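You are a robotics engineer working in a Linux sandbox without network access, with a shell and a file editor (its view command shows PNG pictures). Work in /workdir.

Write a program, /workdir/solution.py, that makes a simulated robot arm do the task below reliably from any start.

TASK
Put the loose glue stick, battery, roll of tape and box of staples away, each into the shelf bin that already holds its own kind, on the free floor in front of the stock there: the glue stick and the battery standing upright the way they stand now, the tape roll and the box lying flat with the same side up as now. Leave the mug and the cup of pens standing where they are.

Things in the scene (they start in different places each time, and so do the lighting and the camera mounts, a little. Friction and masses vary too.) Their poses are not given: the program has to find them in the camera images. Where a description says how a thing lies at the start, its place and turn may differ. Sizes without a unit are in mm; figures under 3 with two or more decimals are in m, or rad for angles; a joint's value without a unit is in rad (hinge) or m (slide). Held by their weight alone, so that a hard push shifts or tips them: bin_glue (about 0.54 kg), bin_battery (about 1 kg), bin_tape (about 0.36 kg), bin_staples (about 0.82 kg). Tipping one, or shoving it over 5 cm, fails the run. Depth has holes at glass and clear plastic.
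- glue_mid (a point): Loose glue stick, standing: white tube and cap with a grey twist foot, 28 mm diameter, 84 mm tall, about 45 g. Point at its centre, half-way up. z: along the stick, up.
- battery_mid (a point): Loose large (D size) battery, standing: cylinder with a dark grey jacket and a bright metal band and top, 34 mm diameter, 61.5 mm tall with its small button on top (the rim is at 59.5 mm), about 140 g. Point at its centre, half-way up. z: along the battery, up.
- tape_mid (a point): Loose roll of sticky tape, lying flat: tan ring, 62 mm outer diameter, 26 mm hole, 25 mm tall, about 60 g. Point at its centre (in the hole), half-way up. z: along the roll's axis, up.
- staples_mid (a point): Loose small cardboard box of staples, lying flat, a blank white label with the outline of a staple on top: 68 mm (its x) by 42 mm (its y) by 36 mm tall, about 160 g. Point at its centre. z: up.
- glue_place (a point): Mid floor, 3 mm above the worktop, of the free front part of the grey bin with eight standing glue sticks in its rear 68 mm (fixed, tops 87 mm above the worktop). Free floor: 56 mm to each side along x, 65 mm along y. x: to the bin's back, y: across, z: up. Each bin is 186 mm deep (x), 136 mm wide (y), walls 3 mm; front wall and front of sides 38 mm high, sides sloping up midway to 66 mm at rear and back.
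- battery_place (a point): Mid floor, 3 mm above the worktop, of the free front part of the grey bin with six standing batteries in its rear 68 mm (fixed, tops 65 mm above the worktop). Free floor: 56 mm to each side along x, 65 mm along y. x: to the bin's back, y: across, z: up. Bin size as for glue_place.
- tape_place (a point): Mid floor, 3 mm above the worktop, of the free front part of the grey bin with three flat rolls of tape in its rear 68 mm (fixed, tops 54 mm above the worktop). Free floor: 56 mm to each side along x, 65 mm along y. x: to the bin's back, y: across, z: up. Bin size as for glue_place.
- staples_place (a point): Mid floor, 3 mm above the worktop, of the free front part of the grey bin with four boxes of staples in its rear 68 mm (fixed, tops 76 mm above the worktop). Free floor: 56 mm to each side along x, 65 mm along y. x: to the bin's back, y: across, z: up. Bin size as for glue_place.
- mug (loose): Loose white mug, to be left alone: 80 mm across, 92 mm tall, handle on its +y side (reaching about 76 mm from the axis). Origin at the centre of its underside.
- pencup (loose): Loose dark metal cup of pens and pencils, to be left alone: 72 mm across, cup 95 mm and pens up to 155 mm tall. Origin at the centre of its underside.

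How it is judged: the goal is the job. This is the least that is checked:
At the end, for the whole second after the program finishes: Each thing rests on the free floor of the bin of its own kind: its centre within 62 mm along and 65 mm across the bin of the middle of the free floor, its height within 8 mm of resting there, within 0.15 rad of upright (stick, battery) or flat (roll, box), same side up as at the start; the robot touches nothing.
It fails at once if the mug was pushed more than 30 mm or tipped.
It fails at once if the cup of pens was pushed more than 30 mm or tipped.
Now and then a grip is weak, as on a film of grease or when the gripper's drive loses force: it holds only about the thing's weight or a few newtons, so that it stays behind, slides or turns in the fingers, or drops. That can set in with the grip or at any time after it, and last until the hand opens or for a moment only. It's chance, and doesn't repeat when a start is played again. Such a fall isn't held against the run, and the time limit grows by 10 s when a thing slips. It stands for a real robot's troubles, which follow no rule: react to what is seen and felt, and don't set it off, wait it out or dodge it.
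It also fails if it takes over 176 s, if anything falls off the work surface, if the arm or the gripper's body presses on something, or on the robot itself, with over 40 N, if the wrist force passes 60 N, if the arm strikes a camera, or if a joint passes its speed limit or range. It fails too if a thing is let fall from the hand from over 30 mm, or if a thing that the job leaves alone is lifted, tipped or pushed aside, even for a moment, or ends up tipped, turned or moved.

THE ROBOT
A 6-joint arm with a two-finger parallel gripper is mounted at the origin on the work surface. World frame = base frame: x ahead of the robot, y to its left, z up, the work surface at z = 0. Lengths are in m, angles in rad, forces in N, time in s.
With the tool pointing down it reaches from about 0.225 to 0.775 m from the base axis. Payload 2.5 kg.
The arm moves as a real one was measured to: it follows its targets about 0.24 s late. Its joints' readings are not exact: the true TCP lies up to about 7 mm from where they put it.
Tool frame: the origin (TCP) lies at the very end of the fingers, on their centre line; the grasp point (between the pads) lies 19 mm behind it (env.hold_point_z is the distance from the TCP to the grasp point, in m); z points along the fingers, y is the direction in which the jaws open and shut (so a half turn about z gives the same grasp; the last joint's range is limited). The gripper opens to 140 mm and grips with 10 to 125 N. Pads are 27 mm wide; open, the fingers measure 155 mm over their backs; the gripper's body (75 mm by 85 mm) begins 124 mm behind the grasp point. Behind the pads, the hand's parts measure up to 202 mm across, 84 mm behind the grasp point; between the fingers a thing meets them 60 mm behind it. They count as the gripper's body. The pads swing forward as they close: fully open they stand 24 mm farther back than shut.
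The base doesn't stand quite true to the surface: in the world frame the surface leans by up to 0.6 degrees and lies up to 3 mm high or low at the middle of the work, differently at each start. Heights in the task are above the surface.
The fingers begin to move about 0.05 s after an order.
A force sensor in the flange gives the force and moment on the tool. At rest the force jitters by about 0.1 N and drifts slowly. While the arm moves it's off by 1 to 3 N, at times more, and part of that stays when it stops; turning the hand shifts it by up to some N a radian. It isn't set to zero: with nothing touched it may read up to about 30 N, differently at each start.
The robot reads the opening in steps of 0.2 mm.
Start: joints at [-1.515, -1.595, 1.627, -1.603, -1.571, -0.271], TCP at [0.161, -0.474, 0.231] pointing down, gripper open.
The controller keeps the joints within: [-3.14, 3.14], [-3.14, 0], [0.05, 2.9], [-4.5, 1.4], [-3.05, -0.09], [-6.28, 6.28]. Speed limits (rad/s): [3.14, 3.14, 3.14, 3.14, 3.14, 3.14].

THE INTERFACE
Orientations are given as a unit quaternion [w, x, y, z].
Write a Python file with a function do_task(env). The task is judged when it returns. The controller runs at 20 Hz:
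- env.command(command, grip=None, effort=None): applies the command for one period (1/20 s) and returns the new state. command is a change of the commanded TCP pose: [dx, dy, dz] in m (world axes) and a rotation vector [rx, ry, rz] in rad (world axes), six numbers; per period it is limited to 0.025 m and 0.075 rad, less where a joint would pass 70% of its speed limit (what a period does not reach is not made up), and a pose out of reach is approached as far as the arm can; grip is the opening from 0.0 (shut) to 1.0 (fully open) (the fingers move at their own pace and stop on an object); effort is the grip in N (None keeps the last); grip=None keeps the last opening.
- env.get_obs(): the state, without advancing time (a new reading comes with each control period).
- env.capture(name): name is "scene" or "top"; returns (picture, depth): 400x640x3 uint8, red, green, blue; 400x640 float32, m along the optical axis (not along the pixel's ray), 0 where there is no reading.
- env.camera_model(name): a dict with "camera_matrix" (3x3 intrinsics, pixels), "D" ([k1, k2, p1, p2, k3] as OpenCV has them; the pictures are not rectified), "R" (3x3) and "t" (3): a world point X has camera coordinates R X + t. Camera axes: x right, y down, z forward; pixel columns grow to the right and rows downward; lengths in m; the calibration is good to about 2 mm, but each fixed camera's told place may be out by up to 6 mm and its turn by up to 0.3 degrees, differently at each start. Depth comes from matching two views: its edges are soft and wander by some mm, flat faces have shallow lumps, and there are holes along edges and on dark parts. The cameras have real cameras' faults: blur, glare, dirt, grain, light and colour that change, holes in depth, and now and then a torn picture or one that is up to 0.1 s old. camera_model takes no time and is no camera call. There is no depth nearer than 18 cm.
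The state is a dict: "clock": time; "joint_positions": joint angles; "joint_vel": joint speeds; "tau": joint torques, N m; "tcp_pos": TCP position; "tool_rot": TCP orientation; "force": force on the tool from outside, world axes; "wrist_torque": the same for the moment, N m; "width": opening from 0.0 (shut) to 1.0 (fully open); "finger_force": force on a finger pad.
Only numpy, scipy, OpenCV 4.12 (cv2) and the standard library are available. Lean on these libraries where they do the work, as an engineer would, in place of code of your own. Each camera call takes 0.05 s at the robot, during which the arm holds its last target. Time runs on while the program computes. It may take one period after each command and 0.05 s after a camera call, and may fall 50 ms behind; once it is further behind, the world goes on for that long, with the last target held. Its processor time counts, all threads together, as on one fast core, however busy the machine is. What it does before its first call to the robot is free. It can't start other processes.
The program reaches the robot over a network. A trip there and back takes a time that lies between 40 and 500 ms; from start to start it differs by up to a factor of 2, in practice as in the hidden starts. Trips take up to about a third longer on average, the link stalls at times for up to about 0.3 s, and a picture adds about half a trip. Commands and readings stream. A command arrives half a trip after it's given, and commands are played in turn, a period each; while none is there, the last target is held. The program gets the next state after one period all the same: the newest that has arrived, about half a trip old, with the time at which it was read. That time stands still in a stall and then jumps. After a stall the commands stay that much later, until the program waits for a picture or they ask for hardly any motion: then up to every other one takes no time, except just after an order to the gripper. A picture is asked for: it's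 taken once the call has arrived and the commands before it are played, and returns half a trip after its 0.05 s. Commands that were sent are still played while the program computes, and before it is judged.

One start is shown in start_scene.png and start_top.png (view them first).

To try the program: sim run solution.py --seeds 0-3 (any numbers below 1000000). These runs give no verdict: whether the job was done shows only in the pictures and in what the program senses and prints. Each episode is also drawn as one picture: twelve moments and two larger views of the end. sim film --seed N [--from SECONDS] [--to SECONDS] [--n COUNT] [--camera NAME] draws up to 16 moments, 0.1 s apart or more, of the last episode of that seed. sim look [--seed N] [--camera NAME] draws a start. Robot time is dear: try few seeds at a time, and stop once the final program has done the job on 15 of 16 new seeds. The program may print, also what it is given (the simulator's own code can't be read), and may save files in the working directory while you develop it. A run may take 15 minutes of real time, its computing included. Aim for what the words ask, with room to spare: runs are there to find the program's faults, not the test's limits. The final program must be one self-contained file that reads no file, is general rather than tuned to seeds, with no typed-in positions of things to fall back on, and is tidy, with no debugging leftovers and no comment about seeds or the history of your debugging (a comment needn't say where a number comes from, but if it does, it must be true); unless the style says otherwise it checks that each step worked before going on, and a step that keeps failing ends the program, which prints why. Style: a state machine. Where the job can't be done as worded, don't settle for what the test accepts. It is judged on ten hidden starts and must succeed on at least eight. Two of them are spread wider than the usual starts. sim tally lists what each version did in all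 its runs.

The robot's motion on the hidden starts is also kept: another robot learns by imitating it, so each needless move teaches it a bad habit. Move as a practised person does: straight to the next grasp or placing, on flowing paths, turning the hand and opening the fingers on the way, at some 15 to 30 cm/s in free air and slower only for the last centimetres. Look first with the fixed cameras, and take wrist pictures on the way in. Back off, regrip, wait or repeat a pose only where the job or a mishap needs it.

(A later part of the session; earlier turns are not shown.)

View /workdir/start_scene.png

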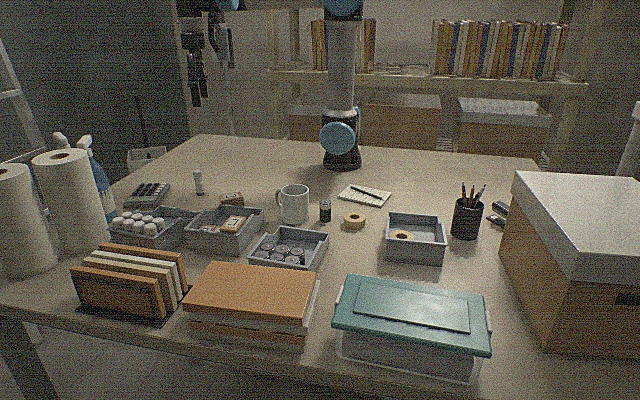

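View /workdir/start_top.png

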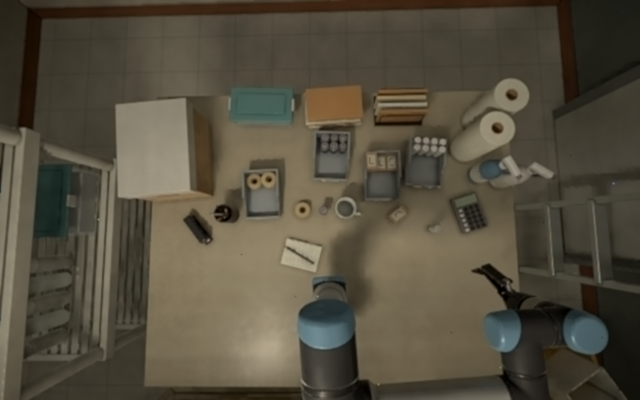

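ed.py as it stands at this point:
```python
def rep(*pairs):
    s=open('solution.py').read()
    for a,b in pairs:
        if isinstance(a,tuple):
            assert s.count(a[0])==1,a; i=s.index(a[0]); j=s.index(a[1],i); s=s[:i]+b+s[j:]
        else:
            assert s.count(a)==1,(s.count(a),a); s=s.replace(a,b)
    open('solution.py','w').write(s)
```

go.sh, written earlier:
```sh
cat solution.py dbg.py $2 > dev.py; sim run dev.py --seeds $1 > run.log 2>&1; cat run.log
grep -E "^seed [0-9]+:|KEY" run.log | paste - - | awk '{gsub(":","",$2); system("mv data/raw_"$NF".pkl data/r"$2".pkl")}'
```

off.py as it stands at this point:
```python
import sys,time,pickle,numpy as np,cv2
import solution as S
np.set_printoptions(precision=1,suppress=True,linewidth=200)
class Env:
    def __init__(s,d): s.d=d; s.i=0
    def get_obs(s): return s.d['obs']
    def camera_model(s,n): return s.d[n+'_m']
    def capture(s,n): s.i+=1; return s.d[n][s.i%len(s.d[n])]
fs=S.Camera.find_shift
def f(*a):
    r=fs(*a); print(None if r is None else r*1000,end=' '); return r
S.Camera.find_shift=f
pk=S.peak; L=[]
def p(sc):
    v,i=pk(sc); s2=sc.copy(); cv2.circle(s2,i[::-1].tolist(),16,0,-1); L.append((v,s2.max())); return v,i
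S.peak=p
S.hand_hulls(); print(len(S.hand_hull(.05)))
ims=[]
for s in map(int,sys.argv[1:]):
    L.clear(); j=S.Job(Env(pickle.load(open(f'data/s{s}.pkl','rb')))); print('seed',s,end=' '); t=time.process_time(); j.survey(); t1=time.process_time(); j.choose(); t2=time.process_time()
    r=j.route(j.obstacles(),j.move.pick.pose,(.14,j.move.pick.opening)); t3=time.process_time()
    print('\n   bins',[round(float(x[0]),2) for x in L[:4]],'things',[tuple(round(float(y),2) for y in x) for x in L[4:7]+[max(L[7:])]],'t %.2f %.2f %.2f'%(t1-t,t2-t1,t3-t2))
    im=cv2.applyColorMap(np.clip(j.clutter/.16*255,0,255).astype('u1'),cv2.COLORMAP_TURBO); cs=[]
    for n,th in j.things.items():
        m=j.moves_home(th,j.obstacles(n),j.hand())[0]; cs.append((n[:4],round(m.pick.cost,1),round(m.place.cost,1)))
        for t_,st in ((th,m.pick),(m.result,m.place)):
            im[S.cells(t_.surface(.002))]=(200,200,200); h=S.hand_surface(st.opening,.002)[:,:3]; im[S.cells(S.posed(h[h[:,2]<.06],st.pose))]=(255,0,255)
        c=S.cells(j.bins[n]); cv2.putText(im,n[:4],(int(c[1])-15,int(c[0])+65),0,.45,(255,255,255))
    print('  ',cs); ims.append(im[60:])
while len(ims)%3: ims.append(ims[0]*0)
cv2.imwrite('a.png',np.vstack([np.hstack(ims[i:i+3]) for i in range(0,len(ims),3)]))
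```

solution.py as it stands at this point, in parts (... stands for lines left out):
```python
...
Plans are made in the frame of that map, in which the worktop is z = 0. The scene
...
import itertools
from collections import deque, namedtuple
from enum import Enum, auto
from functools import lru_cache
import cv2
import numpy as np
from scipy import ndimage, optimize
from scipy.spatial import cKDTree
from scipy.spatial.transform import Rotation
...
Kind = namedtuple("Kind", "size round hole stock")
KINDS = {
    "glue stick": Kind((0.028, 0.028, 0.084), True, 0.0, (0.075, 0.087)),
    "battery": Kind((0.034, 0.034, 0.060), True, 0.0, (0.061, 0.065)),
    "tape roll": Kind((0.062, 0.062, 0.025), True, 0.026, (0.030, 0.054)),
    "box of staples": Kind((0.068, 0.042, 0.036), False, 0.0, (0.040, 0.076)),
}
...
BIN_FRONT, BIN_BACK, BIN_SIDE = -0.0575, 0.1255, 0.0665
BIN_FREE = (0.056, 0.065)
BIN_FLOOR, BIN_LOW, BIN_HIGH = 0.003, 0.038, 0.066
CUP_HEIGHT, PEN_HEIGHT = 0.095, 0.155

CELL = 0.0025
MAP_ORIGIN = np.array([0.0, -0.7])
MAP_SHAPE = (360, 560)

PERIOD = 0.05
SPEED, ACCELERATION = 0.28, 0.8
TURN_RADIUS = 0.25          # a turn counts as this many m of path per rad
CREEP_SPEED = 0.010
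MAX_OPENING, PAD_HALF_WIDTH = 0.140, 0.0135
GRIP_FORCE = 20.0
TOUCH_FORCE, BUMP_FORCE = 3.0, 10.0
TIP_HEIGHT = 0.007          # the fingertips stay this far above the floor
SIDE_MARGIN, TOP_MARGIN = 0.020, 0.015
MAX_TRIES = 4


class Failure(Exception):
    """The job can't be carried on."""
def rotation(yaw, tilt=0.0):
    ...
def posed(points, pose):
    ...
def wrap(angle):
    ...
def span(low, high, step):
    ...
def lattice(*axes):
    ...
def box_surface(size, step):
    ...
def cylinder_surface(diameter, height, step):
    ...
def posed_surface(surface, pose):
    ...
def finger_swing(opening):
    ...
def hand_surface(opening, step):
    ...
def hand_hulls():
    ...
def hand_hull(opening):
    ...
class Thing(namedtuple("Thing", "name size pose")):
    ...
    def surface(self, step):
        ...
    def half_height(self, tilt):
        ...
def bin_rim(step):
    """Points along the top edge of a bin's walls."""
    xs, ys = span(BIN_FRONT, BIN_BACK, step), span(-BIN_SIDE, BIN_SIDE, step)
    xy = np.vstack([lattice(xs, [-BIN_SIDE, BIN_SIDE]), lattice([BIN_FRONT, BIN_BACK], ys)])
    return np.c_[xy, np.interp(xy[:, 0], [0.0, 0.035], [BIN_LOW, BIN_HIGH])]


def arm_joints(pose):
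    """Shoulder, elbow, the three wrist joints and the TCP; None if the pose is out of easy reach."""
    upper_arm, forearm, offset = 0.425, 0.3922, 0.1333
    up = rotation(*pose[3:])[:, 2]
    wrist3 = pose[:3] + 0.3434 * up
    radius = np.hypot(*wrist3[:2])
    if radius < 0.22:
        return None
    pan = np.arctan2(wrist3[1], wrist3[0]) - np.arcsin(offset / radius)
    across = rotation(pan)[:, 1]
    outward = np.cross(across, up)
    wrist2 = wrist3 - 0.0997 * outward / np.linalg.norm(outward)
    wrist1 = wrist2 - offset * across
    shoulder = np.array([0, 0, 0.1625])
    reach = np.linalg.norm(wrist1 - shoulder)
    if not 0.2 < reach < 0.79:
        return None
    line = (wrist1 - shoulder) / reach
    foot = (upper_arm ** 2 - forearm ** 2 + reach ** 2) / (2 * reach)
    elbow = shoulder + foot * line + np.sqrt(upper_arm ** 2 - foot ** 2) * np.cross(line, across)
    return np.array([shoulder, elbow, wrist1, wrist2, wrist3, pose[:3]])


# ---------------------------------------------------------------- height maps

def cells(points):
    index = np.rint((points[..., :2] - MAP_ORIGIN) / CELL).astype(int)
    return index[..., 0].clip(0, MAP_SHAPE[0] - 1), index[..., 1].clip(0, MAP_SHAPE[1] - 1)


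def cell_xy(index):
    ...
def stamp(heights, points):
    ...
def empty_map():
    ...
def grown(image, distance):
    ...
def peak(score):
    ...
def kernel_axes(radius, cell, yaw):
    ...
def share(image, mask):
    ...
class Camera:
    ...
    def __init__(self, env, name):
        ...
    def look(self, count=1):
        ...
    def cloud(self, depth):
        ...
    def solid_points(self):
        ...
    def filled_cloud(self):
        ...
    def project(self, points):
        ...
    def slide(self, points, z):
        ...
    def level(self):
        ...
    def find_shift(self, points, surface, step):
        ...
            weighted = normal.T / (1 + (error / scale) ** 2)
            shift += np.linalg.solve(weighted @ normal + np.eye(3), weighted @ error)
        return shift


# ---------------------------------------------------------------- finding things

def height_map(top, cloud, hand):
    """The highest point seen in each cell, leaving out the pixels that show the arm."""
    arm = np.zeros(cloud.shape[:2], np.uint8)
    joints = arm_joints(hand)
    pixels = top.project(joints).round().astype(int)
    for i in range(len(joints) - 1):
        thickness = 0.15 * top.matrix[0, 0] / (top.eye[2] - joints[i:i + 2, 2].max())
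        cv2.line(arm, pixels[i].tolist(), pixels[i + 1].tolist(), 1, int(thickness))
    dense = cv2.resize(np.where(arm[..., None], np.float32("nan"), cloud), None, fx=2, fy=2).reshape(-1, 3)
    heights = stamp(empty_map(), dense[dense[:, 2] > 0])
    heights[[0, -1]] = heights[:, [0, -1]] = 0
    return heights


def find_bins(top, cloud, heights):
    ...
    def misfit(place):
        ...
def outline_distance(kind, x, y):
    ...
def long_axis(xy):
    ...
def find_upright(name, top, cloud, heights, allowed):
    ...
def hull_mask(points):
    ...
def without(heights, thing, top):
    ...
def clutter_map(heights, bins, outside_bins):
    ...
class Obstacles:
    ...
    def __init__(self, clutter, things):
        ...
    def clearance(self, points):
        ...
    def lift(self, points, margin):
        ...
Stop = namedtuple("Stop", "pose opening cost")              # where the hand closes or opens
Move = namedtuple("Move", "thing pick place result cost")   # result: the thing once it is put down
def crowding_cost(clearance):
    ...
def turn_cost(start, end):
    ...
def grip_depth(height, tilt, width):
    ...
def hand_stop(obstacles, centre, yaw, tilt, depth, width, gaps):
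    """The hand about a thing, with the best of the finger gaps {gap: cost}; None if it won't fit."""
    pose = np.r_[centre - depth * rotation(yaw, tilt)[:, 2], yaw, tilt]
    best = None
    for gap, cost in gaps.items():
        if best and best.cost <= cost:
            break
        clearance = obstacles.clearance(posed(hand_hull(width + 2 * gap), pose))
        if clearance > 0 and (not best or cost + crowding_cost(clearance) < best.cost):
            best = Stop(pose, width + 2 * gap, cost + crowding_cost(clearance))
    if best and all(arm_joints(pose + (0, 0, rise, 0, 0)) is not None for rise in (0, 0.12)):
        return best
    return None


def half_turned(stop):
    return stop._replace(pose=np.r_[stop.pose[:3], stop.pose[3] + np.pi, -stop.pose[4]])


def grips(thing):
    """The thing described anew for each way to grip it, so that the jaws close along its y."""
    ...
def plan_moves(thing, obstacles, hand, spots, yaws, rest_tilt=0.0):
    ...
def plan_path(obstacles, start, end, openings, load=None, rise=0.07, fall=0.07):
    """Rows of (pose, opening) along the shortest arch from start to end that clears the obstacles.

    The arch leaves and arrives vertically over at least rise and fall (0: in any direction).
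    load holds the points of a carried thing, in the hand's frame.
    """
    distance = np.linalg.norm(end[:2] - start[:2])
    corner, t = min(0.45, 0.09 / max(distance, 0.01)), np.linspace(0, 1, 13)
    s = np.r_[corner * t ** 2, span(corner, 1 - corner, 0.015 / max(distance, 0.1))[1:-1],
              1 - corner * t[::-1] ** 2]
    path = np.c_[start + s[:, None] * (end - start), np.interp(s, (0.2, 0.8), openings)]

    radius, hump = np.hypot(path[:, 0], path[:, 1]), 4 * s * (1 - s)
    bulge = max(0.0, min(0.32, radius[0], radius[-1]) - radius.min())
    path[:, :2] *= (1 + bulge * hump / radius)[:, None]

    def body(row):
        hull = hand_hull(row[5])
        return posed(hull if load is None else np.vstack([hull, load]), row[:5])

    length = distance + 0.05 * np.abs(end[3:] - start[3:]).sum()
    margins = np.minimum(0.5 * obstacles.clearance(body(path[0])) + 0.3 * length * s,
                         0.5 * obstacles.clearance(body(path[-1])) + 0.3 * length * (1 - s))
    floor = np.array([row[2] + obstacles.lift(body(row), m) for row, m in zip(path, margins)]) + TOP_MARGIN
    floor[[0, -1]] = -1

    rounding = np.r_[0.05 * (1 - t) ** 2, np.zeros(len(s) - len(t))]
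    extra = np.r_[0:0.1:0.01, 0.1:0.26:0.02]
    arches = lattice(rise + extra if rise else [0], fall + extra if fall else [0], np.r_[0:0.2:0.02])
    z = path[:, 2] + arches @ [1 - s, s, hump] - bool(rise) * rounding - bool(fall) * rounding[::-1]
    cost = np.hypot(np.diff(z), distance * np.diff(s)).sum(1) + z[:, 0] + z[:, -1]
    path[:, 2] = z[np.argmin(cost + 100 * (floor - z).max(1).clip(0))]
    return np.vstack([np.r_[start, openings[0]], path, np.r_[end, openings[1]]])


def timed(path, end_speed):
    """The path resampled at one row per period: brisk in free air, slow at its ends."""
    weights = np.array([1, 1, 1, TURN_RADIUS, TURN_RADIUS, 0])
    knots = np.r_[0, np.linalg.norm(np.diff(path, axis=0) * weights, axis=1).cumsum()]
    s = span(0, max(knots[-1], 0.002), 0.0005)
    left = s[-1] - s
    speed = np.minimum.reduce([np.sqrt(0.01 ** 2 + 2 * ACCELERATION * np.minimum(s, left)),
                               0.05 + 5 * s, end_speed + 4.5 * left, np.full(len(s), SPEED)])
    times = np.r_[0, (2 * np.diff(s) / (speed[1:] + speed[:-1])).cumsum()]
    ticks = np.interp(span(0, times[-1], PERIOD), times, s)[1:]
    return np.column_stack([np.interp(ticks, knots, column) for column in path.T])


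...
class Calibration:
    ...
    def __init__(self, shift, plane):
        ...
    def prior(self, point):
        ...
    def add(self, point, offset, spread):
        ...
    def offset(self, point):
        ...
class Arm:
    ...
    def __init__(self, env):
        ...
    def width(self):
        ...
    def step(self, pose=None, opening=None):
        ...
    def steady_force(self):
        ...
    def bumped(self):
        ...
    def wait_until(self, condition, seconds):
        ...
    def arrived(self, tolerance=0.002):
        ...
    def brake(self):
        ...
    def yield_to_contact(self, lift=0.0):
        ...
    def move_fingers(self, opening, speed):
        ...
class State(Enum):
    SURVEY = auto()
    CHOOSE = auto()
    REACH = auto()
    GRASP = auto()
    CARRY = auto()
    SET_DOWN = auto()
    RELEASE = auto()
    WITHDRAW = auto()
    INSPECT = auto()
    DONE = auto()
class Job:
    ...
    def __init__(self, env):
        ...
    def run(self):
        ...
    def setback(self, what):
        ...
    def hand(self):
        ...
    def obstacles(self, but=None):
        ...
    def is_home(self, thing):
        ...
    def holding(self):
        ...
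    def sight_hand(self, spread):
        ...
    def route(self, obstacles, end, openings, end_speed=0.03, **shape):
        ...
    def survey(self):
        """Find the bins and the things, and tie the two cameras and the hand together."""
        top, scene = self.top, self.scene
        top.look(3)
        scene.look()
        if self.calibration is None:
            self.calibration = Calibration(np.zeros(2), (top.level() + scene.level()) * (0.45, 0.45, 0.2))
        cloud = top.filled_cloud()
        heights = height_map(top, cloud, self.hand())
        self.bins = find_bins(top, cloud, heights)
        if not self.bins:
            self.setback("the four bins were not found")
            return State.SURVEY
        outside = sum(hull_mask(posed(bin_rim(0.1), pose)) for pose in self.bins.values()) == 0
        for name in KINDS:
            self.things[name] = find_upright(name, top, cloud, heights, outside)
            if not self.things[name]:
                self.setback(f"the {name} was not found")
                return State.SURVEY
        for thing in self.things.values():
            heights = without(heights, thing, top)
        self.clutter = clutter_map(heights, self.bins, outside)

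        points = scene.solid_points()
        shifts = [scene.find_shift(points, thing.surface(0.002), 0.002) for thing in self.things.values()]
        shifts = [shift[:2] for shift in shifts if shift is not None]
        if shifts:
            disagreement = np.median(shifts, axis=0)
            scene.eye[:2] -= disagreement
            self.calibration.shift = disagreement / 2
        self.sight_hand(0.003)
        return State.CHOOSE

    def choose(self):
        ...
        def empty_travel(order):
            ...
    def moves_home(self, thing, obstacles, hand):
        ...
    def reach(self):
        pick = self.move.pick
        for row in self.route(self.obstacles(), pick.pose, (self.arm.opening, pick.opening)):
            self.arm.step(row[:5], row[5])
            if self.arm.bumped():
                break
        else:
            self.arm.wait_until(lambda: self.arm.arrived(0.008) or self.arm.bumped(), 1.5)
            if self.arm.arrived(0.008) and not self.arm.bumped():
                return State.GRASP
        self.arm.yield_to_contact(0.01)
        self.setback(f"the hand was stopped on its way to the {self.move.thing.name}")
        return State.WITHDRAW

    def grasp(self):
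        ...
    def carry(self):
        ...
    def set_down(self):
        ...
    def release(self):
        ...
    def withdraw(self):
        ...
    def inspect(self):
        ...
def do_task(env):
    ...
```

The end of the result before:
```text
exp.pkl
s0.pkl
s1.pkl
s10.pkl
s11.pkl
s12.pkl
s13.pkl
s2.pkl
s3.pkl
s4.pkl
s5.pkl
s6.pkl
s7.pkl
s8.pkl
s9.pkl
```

```bash
cd /workdir; python3 - <<'E'
from ed import rep
rep((('def arm_joints','# ---------------------------------------------------------------- height maps'),
'''class Posture:
    """How the arm stands with the hand at a pose.

    spine: points along the middle of the links, from the shoulder to the TCP.
    angles: the joint angles, but for their signs and zeros.
    headroom: how far the hand can still rise; negative if the pose is out of easy reach.
    """

    def __init__(self, pose):
        upper_arm, forearm, offset, longest = 0.425, 0.3922, 0.1333, 0.795
        shoulder = np.array([0, 0, 0.1625])
        hand_x, hand_y, up = rotation(*pose[3:]).T
        wrist3 = pose[:3] + 0.3434 * up
        radius = np.hypot(*wrist3[:2])
        pan = np.arctan2(wrist3[1], wrist3[0]) - np.arcsin(offset / max(radius, offset))
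        ahead, across, _ = rotation(pan).T
        pitch = np.arctan2(up @ ahead, up[2])
        outward = rotation(pan, pitch)[:, 0]
        wrist2 = wrist3 - 0.0997 * outward
        wrist1 = wrist2 - offset * across
        out, high = wrist1 @ ahead, wrist1[2] - shoulder[2]
        bend = np.arccos(np.clip((out ** 2 + high ** 2 - upper_arm ** 2 - forearm ** 2)
                                 / (2 * upper_arm * forearm), -1, 1))
        lift = np.arctan2(high, out) + np.arctan2(forearm * np.sin(bend), upper_arm + forearm * np.cos(bend))
        elbow = shoulder + upper_arm * rotation(pan, -lift)[:, 0]
        self.spine = np.array([shoulder, shoulder + offset * across, elbow + offset * across,
                               elbow, wrist1, wrist2, wrist3, pose[:3]])
        self.angles = np.array([pan, lift, bend, pitch + lift - bend, np.arccos(up @ across),
                                np.arctan2(hand_y @ outward, hand_x @ outward)])
        self.headroom = np.sqrt(longest ** 2 - out ** 2) - high if radius > 0.22 and out < longest else -1.0


'''),
(('    joints = arm_joints(hand)','    dense ='),
'''    spine = Posture(hand).spine
    pixels = top.project(spine).round().astype(int).tolist()
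    for i, width in enumerate([0.17] * (len(spine) - 2) + [0.13 + opening]):
        thickness = width * top.matrix[0, 0] / (top.eye[2] - spine[i:i + 2, 2].mean())
        cv2.line(arm, pixels[i], pixels[i + 1], 1, int(thickness))
'''),
('def height_map(top, cloud, hand)','def height_map(top, cloud, hand, opening)'),
('height_map(top, cloud, self.hand())','height_map(top, cloud, self.hand(), self.arm.width)'),
(('    if best and all(arm_joints','def half_turned'),'''    return best if best and Posture(pose).headroom > 0.12 else None


'''),
('''    floor[[0, -1]] = -1
''','''    floor[[0, -1]] = -1
    ceiling = np.array([row[2] + Posture(row[:5]).headroom for row in path])
'''),
('''    path[:, 2] = z[np.argmin(cost + 100 * (floor - z).max(1).clip(0))]
''','''    cost += 100 * (floor - z).max(1).clip(0) + 1000 * (z - ceiling).max(1).clip(0)
    path[:, 2] = z[cost.argmin()]
    if (path[:, 2] < floor - TOP_MARGIN).any() or (path[:, 2] > ceiling + 0.01).any():
        raise Failure("there is no free path for the hand")
'''),
('''    knots = np.r_[0, np.linalg.norm(np.diff(path, axis=0) * weights, axis=1).cumsum()]
''','''    joint_steps = np.abs(wrap(np.diff([Posture(row[:5]).angles for row in path], axis=0))).max(1)
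    steps = np.maximum(np.linalg.norm(np.diff(path, axis=0) * weights, axis=1), joint_steps * SPEED / JOINT_SPEED)
    knots = np.r_[0, steps.cumsum()]
'''),
('SPEED, ACCELERATION = 0.28, 0.8','SPEED, JOINT_SPEED, ACCELERATION = 0.28, 1.7, 0.8'),
('''        for row in self.route(self.obstacles(), pick.pose, (self.arm.opening, pick.opening)):
''','''        rise = 0.07 if self.hand()[2] < 0.15 else 0.0
        for row in self.route(self.obstacles(), pick.pose, (self.arm.opening, pick.opening), rise=rise):
'''),
('TIP_HEIGHT = 0.007','TIP_HEIGHT = 0.008'))
E
sed -i 's/^grep -E.*/awk '"'"'\/^seed [0-9]+:\/{s=$2; gsub(":","",s)} \/KEY\/{system("mv data\/raw_"$NF".pkl data\/r"s".pkl")}'"'"' run.log/' go.sh
sed -i "s/j.move.pick.opening)); t3/j.move.pick.opening),rise=0); print('zmax',r[:,2].max().round(3),len(r),end=''); t3/" off.py
OMP_NUM_THREADS=1 python3 off.py $(seq 0 13) | grep -o "zmax.*"; bash go.sh 0-1
```

View /workdir/a.png

```text
zmax 0.231 60
zmax 0.231 45
zmax 0.231 45
zmax 0.231 38
zmax 0.231 43
zmax 0.231 47
zmax 0.231 33
zmax 0.231 48
zmax 0.231 35
zmax 0.231 51
zmax 0.231 48
zmax 0.231 36
zmax 0.231 52
zmax 0.231 41
seed 0: ran (26.62 s, 0.87 s of it while the program computed)
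  peaks (forces smoothed over 0.04 s; joint_speed as a share of its limit): {'wrist_N': 38.42, 'joint_speed': 0.23}
  printed:
          sight [-8.7  0.9 -6.1] innov [-2.3  1.2 -5.2]
    0.0 tape roll at [478.9  58.3  12.5 130.    0. ] pick [  4.6 310.   -0. ] place [596.9 388.    7.6 366.5  -0. ] cost 0.0 0.8
          sight [-8.9 -6.8  0.5] innov [-1.3 -7.   0.1]
    9.8 box of staples at [ 379.5  395.9   18.  -157.2    0. ] pick [ 6.7 22.8 -0. ] place [638.6 198.7   9.7 359.7  -0. ] cost 0.0 0.0
          sight [-6.2 -6.3  1.5] innov [ 2.4  0.1 -2.4]
    16.2 glue stick at [379.6 206.9  42.    0.    0. ] pick [25.  0.  0.] place [630.5 -92.3  28.    3.6   0. ] cost 0.0 0.0
          sight [-6.3 -7.2  2.4] innov [ 1.2 -1.   1.6]
    22.9 battery at [573.3  62.8  30.    0.    0. ] pick [13.  0.  0.] place [ 600.8 -267.3   16.     1.5    0. ] cost 0.0 0.0
    22.9 s: the hand was stopped on its way to the battery
    25.1 INSPECT [('glue', array([ 0.,  0., 45.]), 0.0), ('batt', array([-19.1, 330.7,  30. ]), 0.0), ('tape', array([ 0. ,  0. , 15.5]), 0.0), ('box ', array([ 0.,  0., 21.]), 0.0)]
    All four things are in their bins.
    KEY 74066
seed 1: stopped at 14.52 s: the force at the wrist passed 60 N (14.52 s, 0.88 s of it while the program computed)
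  peaks (forces smoothed over 0.04 s; joint_speed as a share of its limit): {'wrist_N': 63.11, 'joint_speed': 0.26}
  printed:
          sight [  2.7 -11.4  -1.7] innov [ 0.1 -6.1 -0.5]
    0.0 glue stick at [ 427.2 -218.6   42.    90.     0. ] pick [ 25. 270.  -0.] place [622.3 163.5  28.  268.9  -0. ] cost 0.0 0.0
          sight [  1.  -10.9  -4.3] innov [-1.6 -2.1 -1.9]
    9.7 battery at [431.7 191.6  30.   90.    0. ] pick [ 13. 270.  -0.] place [614.3 353.1  16.  272.9  -0. ] cost 0.0 0.0
          sight [  3.4 -12.3  -2.2] innov [ 2.2 -2.3  0.4]
    14.3 s: the battery slipped out of the hand
seed 0 drawn, picture: /workdir/pics/film_19_0.png
seed 1 drawn, picture: /workdir/pics/film_19_1.png
2 run
```

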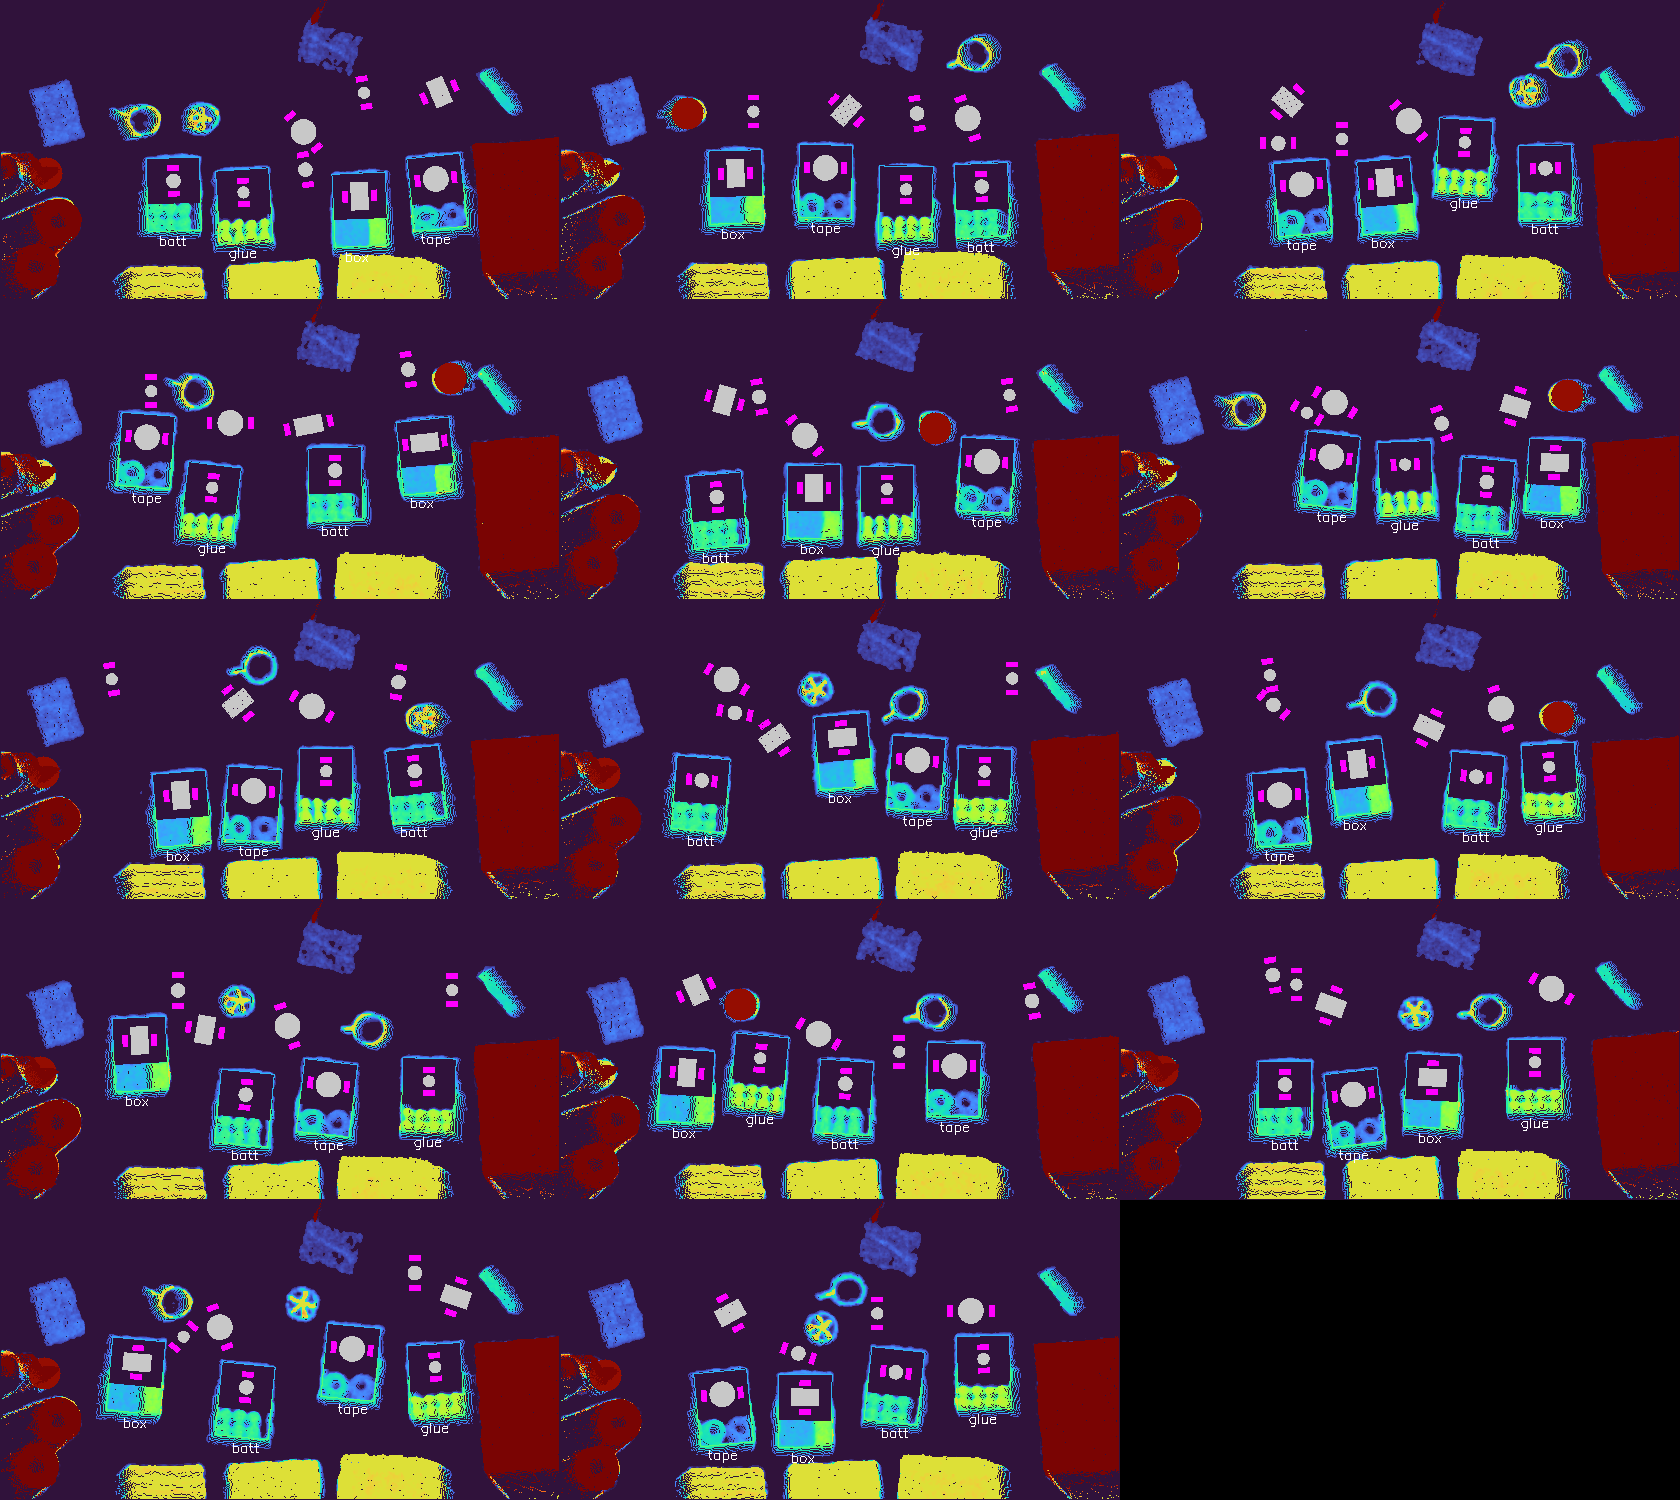

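```bash
cd /workdir; cat > lg.py <<'E'
import pickle,sys,numpy as np
np.set_printoptions(precision=1,suppress=True,linewidth=200)
d=pickle.load(open(f'data/r{sys.argv[1]}.pkl','rb')); p=d['log'][0][3]['tcp_pos'].copy()
for st,c,g,o in d['log']:
    p+=c[:3]
    if float(sys.argv[2])<o['clock']<float(sys.argv[3]): print(st[:5],'%.2f'%o['clock'],'%.1f'%(p[2]*1e3),o['tcp_pos']*1e3,'%.0f %.1f %.1f'%(g*140,o['width']*140,o['finger_force']),o['force'])
E
python3 lg.py 0 5.1 6.6; python3 lg.py 0 8.6 10.1; python3 lg.py 0 21.9 23.3; sim film --seed 1 --from 12 --to 14.5 --n 12
```

```text
reach 5.12 5.1 [470.3  56.   23.2] 92 92.1 0.0 [  3.   16.1 -27.9]
reach 5.19 5.1 [470.7  57.1  17.4] 92 92.1 0.0 [  4.   15.  -27.2]
reach 5.22 5.1 [470.9  57.4  15. ] 92 92.1 0.0 [  5.3  15.5 -27. ]
reach 5.29 5.1 [471.   57.9  11.2] 92 92.1 0.0 [  4.7  15.8 -27.3]
grasp 5.34 5.1 [471.1  58.1   9.4] 86 92.1 0.0 [  4.4  16.3 -26.9]
grasp 5.39 5.1 [471.2  58.3   7.9] 81 92.1 0.0 [  4.2  16.6 -27.1]
grasp 5.43 5.1 [471.2  58.4   7.1] 75 92.1 0.0 [  4.4  16.1 -27. ]
grasp 5.50 5.1 [471.2  58.4   6.3] 69 92.1 0.0 [  4.1  15.9 -26.9]
grasp 5.55 5.1 [471.3  58.5   5.9] 64 87.5 0.0 [  4.5  16.1 -26.4]
grasp 5.58 5.1 [471.2  58.5   5.7] 58 84.0 0.0 [  4.4  16.1 -26.7]
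grasp 5.64 5.1 [471.3  58.5   5.4] 0 76.9 0.0 [  4.3  16.1 -26.9]
grasp 5.97 5.1 [471.6  58.5   5.4] 0 59.8 19.8 [  3.2  16.5 -21. ]
carry 6.03 6.6 [471.5  58.5   5.4] 0 59.8 19.8 [  3.3  16.4 -21. ]
carry 6.08 9.7 [471.6  58.5   5.4] 0 59.8 19.8 [  3.2  16.5 -21. ]
carry 6.14 13.8 [471.5  58.5   5.4] 0 59.8 19.8 [  3.1  16.4 -20.8]
carry 6.19 19.1 [471.5  58.5   5.4] 0 59.8 19.8 [  3.1  16.4 -21.1]
carry 6.21 25.8 [471.5  58.5   5.4] 0 59.8 19.8 [  3.1  16.4 -21.1]
carry 6.28 34.4 [471.4  58.5   5.5] 0 59.8 20.2 [  3.8  16.3 -27.9]
carry 6.33 45.3 [471.2  58.6   6.2] 0 59.8 20.2 [  4.1  16.  -27.7]
carry 6.38 57.3 [471.1  58.6   7.7] 0 59.8 20.2 [  4.4  16.  -28.1]
carry 6.44 66.8 [471.1  58.6  10.6] 0 59.8 20.2 [  4.   16.3 -28.8]
carry 6.48 73.7 [471.1  58.6  13.5] 0 59.8 20.2 [  3.7  15.8 -28.5]
carry 6.52 78.5 [471.1  58.6  16.5] 0 59.8 20.2 [  3.2  15.3 -29.2]
carry 6.59 81.9 [471.4  58.9  25.4] 0 59.8 20.2 [  3.8  15.2 -29.5]
carry 8.63 14.3 [588.  380.3  28.7] 0 59.8 20.2 [ -2.9   9.  -28.5]
set_d 8.68 13.8 [588.1 380.7  25.6] 0 59.8 20.2 [ -3.1   9.7 -28.2]
set_d 8.73 13.3 [588.1 380.9  23.1] 0 59.8 20.2 [ -2.3  10.3 -27.1]
set_d 8.78 12.8 [588.2 381.   21. ] 0 59.8 20.2 [ -2.1  10.3 -27.6]
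set_d 8.83 12.3 [588.2 381.2  19.3] 0 59.8 20.2 [ -3.3  10.2 -27.9]
set_d 8.88 11.8 [588.2 381.2  17.8] 0 59.8 20.2 [ -3.3  10.2 -27.7]
set_d 8.93 11.3 [588.2 381.3  16.7] 0 59.8 20.2 [ -3.9  10.1 -27.3]
set_d 8.97 10.8 [588.3 381.3  15.9] 0 59.8 20.2 [ -3.2   9.3 -27. ]
set_d 9.03 10.3 [588.3 381.3  15.1] 0 59.8 20.2 [ -3.3   9.8 -27. ]
set_d 9.07 9.8 [588.3 381.3  14.5] 0 59.8 20.2 [ -3.6   9.6 -27.4]
set_d 9.13 9.3 [588.3 381.4  13.6] 0 59.8 20.2 [ -3.2   9.9 -27.1]
set_d 9.18 8.8 [588.3 381.3  13.1] 0 59.8 20.2 [ -3.2  10.  -27.2]
set_d 9.23 8.3 [588.3 381.4  12.5] 0 59.8 20.2 [ -3.3  10.1 -27.3]
set_d 9.28 7.8 [588.3 381.4  12. ] 0 59.8 20.2 [ -3.1  10.2 -26.8]
set_d 9.33 7.3 [588.3 381.4  11.4] 0 59.8 20.2 [ -2.9  10.2 -27.3]
set_d 9.38 6.8 [588.3 381.4  10.9] 0 59.8 20.2 [ -2.9  10.2 -27.2]
set_d 9.43 6.3 [588.3 381.4  10.4] 0 59.8 20.6 [ -4.4   9.3 -22.5]
set_d 9.45 10.4 [588.4 381.4  10.3] 0 59.8 20.5 [ -4.4   9.3 -21.5]
relea 9.53 10.4 [588.7 381.6  10.2] 63 59.8 21.0 [ -5.1   8.5 -15.8]
relea 9.57 10.4 [588.9 381.6  10.1] 67 59.8 21.2 [ -6.    8.3 -12.3]
relea 9.64 10.4 [589.1 381.8  10. ] 70 59.8 21.6 [-7.2  7.4 -6.7]
relea 9.69 10.4 [589.3 381.9   9.9] 73 59.8 21.9 [-8.4  7.3 -3.3]
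relea 9.72 10.4 [589.4 381.9   9.9] 77 59.8 21.9 [-8.9  7.1 -2.9]
relea 9.79 10.4 [588.9 381.7   9.3] 80 63.0 0.0 [ -3.5  10.1 -27.5]
reach 9.82 11.9 [588.5 381.4   8.9] 80 65.7 0.0 [ -2.8   9.9 -27.3]
reach 9.88 15.1 [588.3 381.4   9. ] 80 69.4 0.0 [ -3.1   9.8 -26.8]
reach 9.93 19.1 [588.3 381.4   9.4] 80 72.8 0.0 [ -3.3  10.2 -26.6]
reach 9.97 24.4 [588.4 381.4   9.7] 80 75.8 0.0 [ -3.4  10.  -26.5]
reach 10.03 31.0 [588.3 381.4   9.9] 80 79.5 0.0 [ -3.1  10.2 -26.9]
reach 10.07 39.6 [588.3 381.4  10.1] 80 79.9 0.0 [ -3.3  10.1 -26.6]
set_d 21.96 26.0 [621.9 -98.2  30.4] 0 27.5 19.5 [ -2.6  11.1 -27.1]
set_d 21.99 25.5 [621.9 -98.2  29.9] 0 27.5 19.5 [ -2.9  10.5 -26.9]
set_d 22.05 25.0 [621.9 -98.2  29.2] 0 27.5 19.5 [ -3.1  10.7 -26.9]
set_d 22.11 24.5 [621.9 -98.2  28.6] 0 27.5 19.5 [ -2.8  10.5 -27.1]
set_d 22.14 24.0 [621.9 -98.2  28.2] 0 27.5 19.5 [ -2.6  10.8 -27.2]
set_d 22.15 23.5 [621.9 -98.2  28.1] 0 27.5 19.5 [ -3.1  10.8 -27.5]
set_d 22.15 23.0 [621.9 -98.2  28.1] 0 27.5 19.5 [ -3.1  10.8 -27.5]
set_d 22.15 22.5 [621.9 -98.2  28.1] 0 27.5 19.5 [ -3.1  10.8 -27.5]
set_d 22.35 22.0 [622.4 -98.4  27.1] 0 27.5 20.9 [-7.8 12.6 -8.9]
set_d 22.41 27.1 [622.6 -98.5  27. ] 0 27.5 21.3 [-8.8 12.7 -4.4]
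relea 22.45 27.1 [622.7 -98.5  27. ] 31 27.5 21.4 [-9.5 12.9 -2.1]
relea 22.49 27.1 [622.8 -98.5  27. ] 35 27.5 21.6 [-10.2  13.   -0.4]
relea 22.52 27.1 [622.8 -98.5  26.9] 39 27.5 21.8 [-10.   12.8   1. ]
relea 22.59 27.1 [622.9 -98.6  26.8] 42 27.5 22.1 [-11.2  13.4   5.7]
relea 22.64 27.1 [623.1 -98.6  26.7] 46 27.5 22.1 [-12.2  15.    5.1]
relea 22.69 27.1 [623.2 -98.6  26.5] 46 27.5 22.7 [-12.9  14.6  11.1]
relea 22.75 27.1 [623.4 -98.6  26.4] 46 27.5 22.9 [-12.6  14.8  11.6]
relea 22.80 27.1 [623.2 -98.5  26.2] 46 30.2 0.0 [ -3.2  10.7 -28.2]
relea 22.85 27.1 [622.3 -98.3  25.2] 46 33.9 0.0 [ -2.8  11.  -27.6]
reach 22.89 28.7 [622.2 -98.3  25.2] 46 36.9 0.0 [ -2.6  11.2 -26.7]
reach 22.95 35.3 [622.3 -98.4  25.8] 46 41.4 0.0 [ -3.1  10.9 -26.7]
withd 22.98 36.8 [622.3 -98.4  26. ] 46 43.1 0.0 [ -3.2  10.6 -26.8]
withd 23.05 40.0 [622.3 -98.4  26.4] 46 46.0 0.0 [ -3.2  10.3 -26.3]
withd 23.08 44.2 [622.4 -98.4  26.6] 46 46.0 0.0 [ -3.1  10.5 -26.7]
withd 23.12 49.5 [622.3 -98.4  26.7] 46 46.0 0.0 [ -3.1  10.4 -26.4]
withd 23.20 56.4 [622.4 -98.4  26.9] 46 46.0 0.0 [ -3.1  10.6 -26.8]
withd 23.25 65.2 [622.4 -98.4  27. ] 46 46.0 0.0 [ -2.9  10.5 -26.9]
picture: /workdir/pics/part_0_1.png
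```

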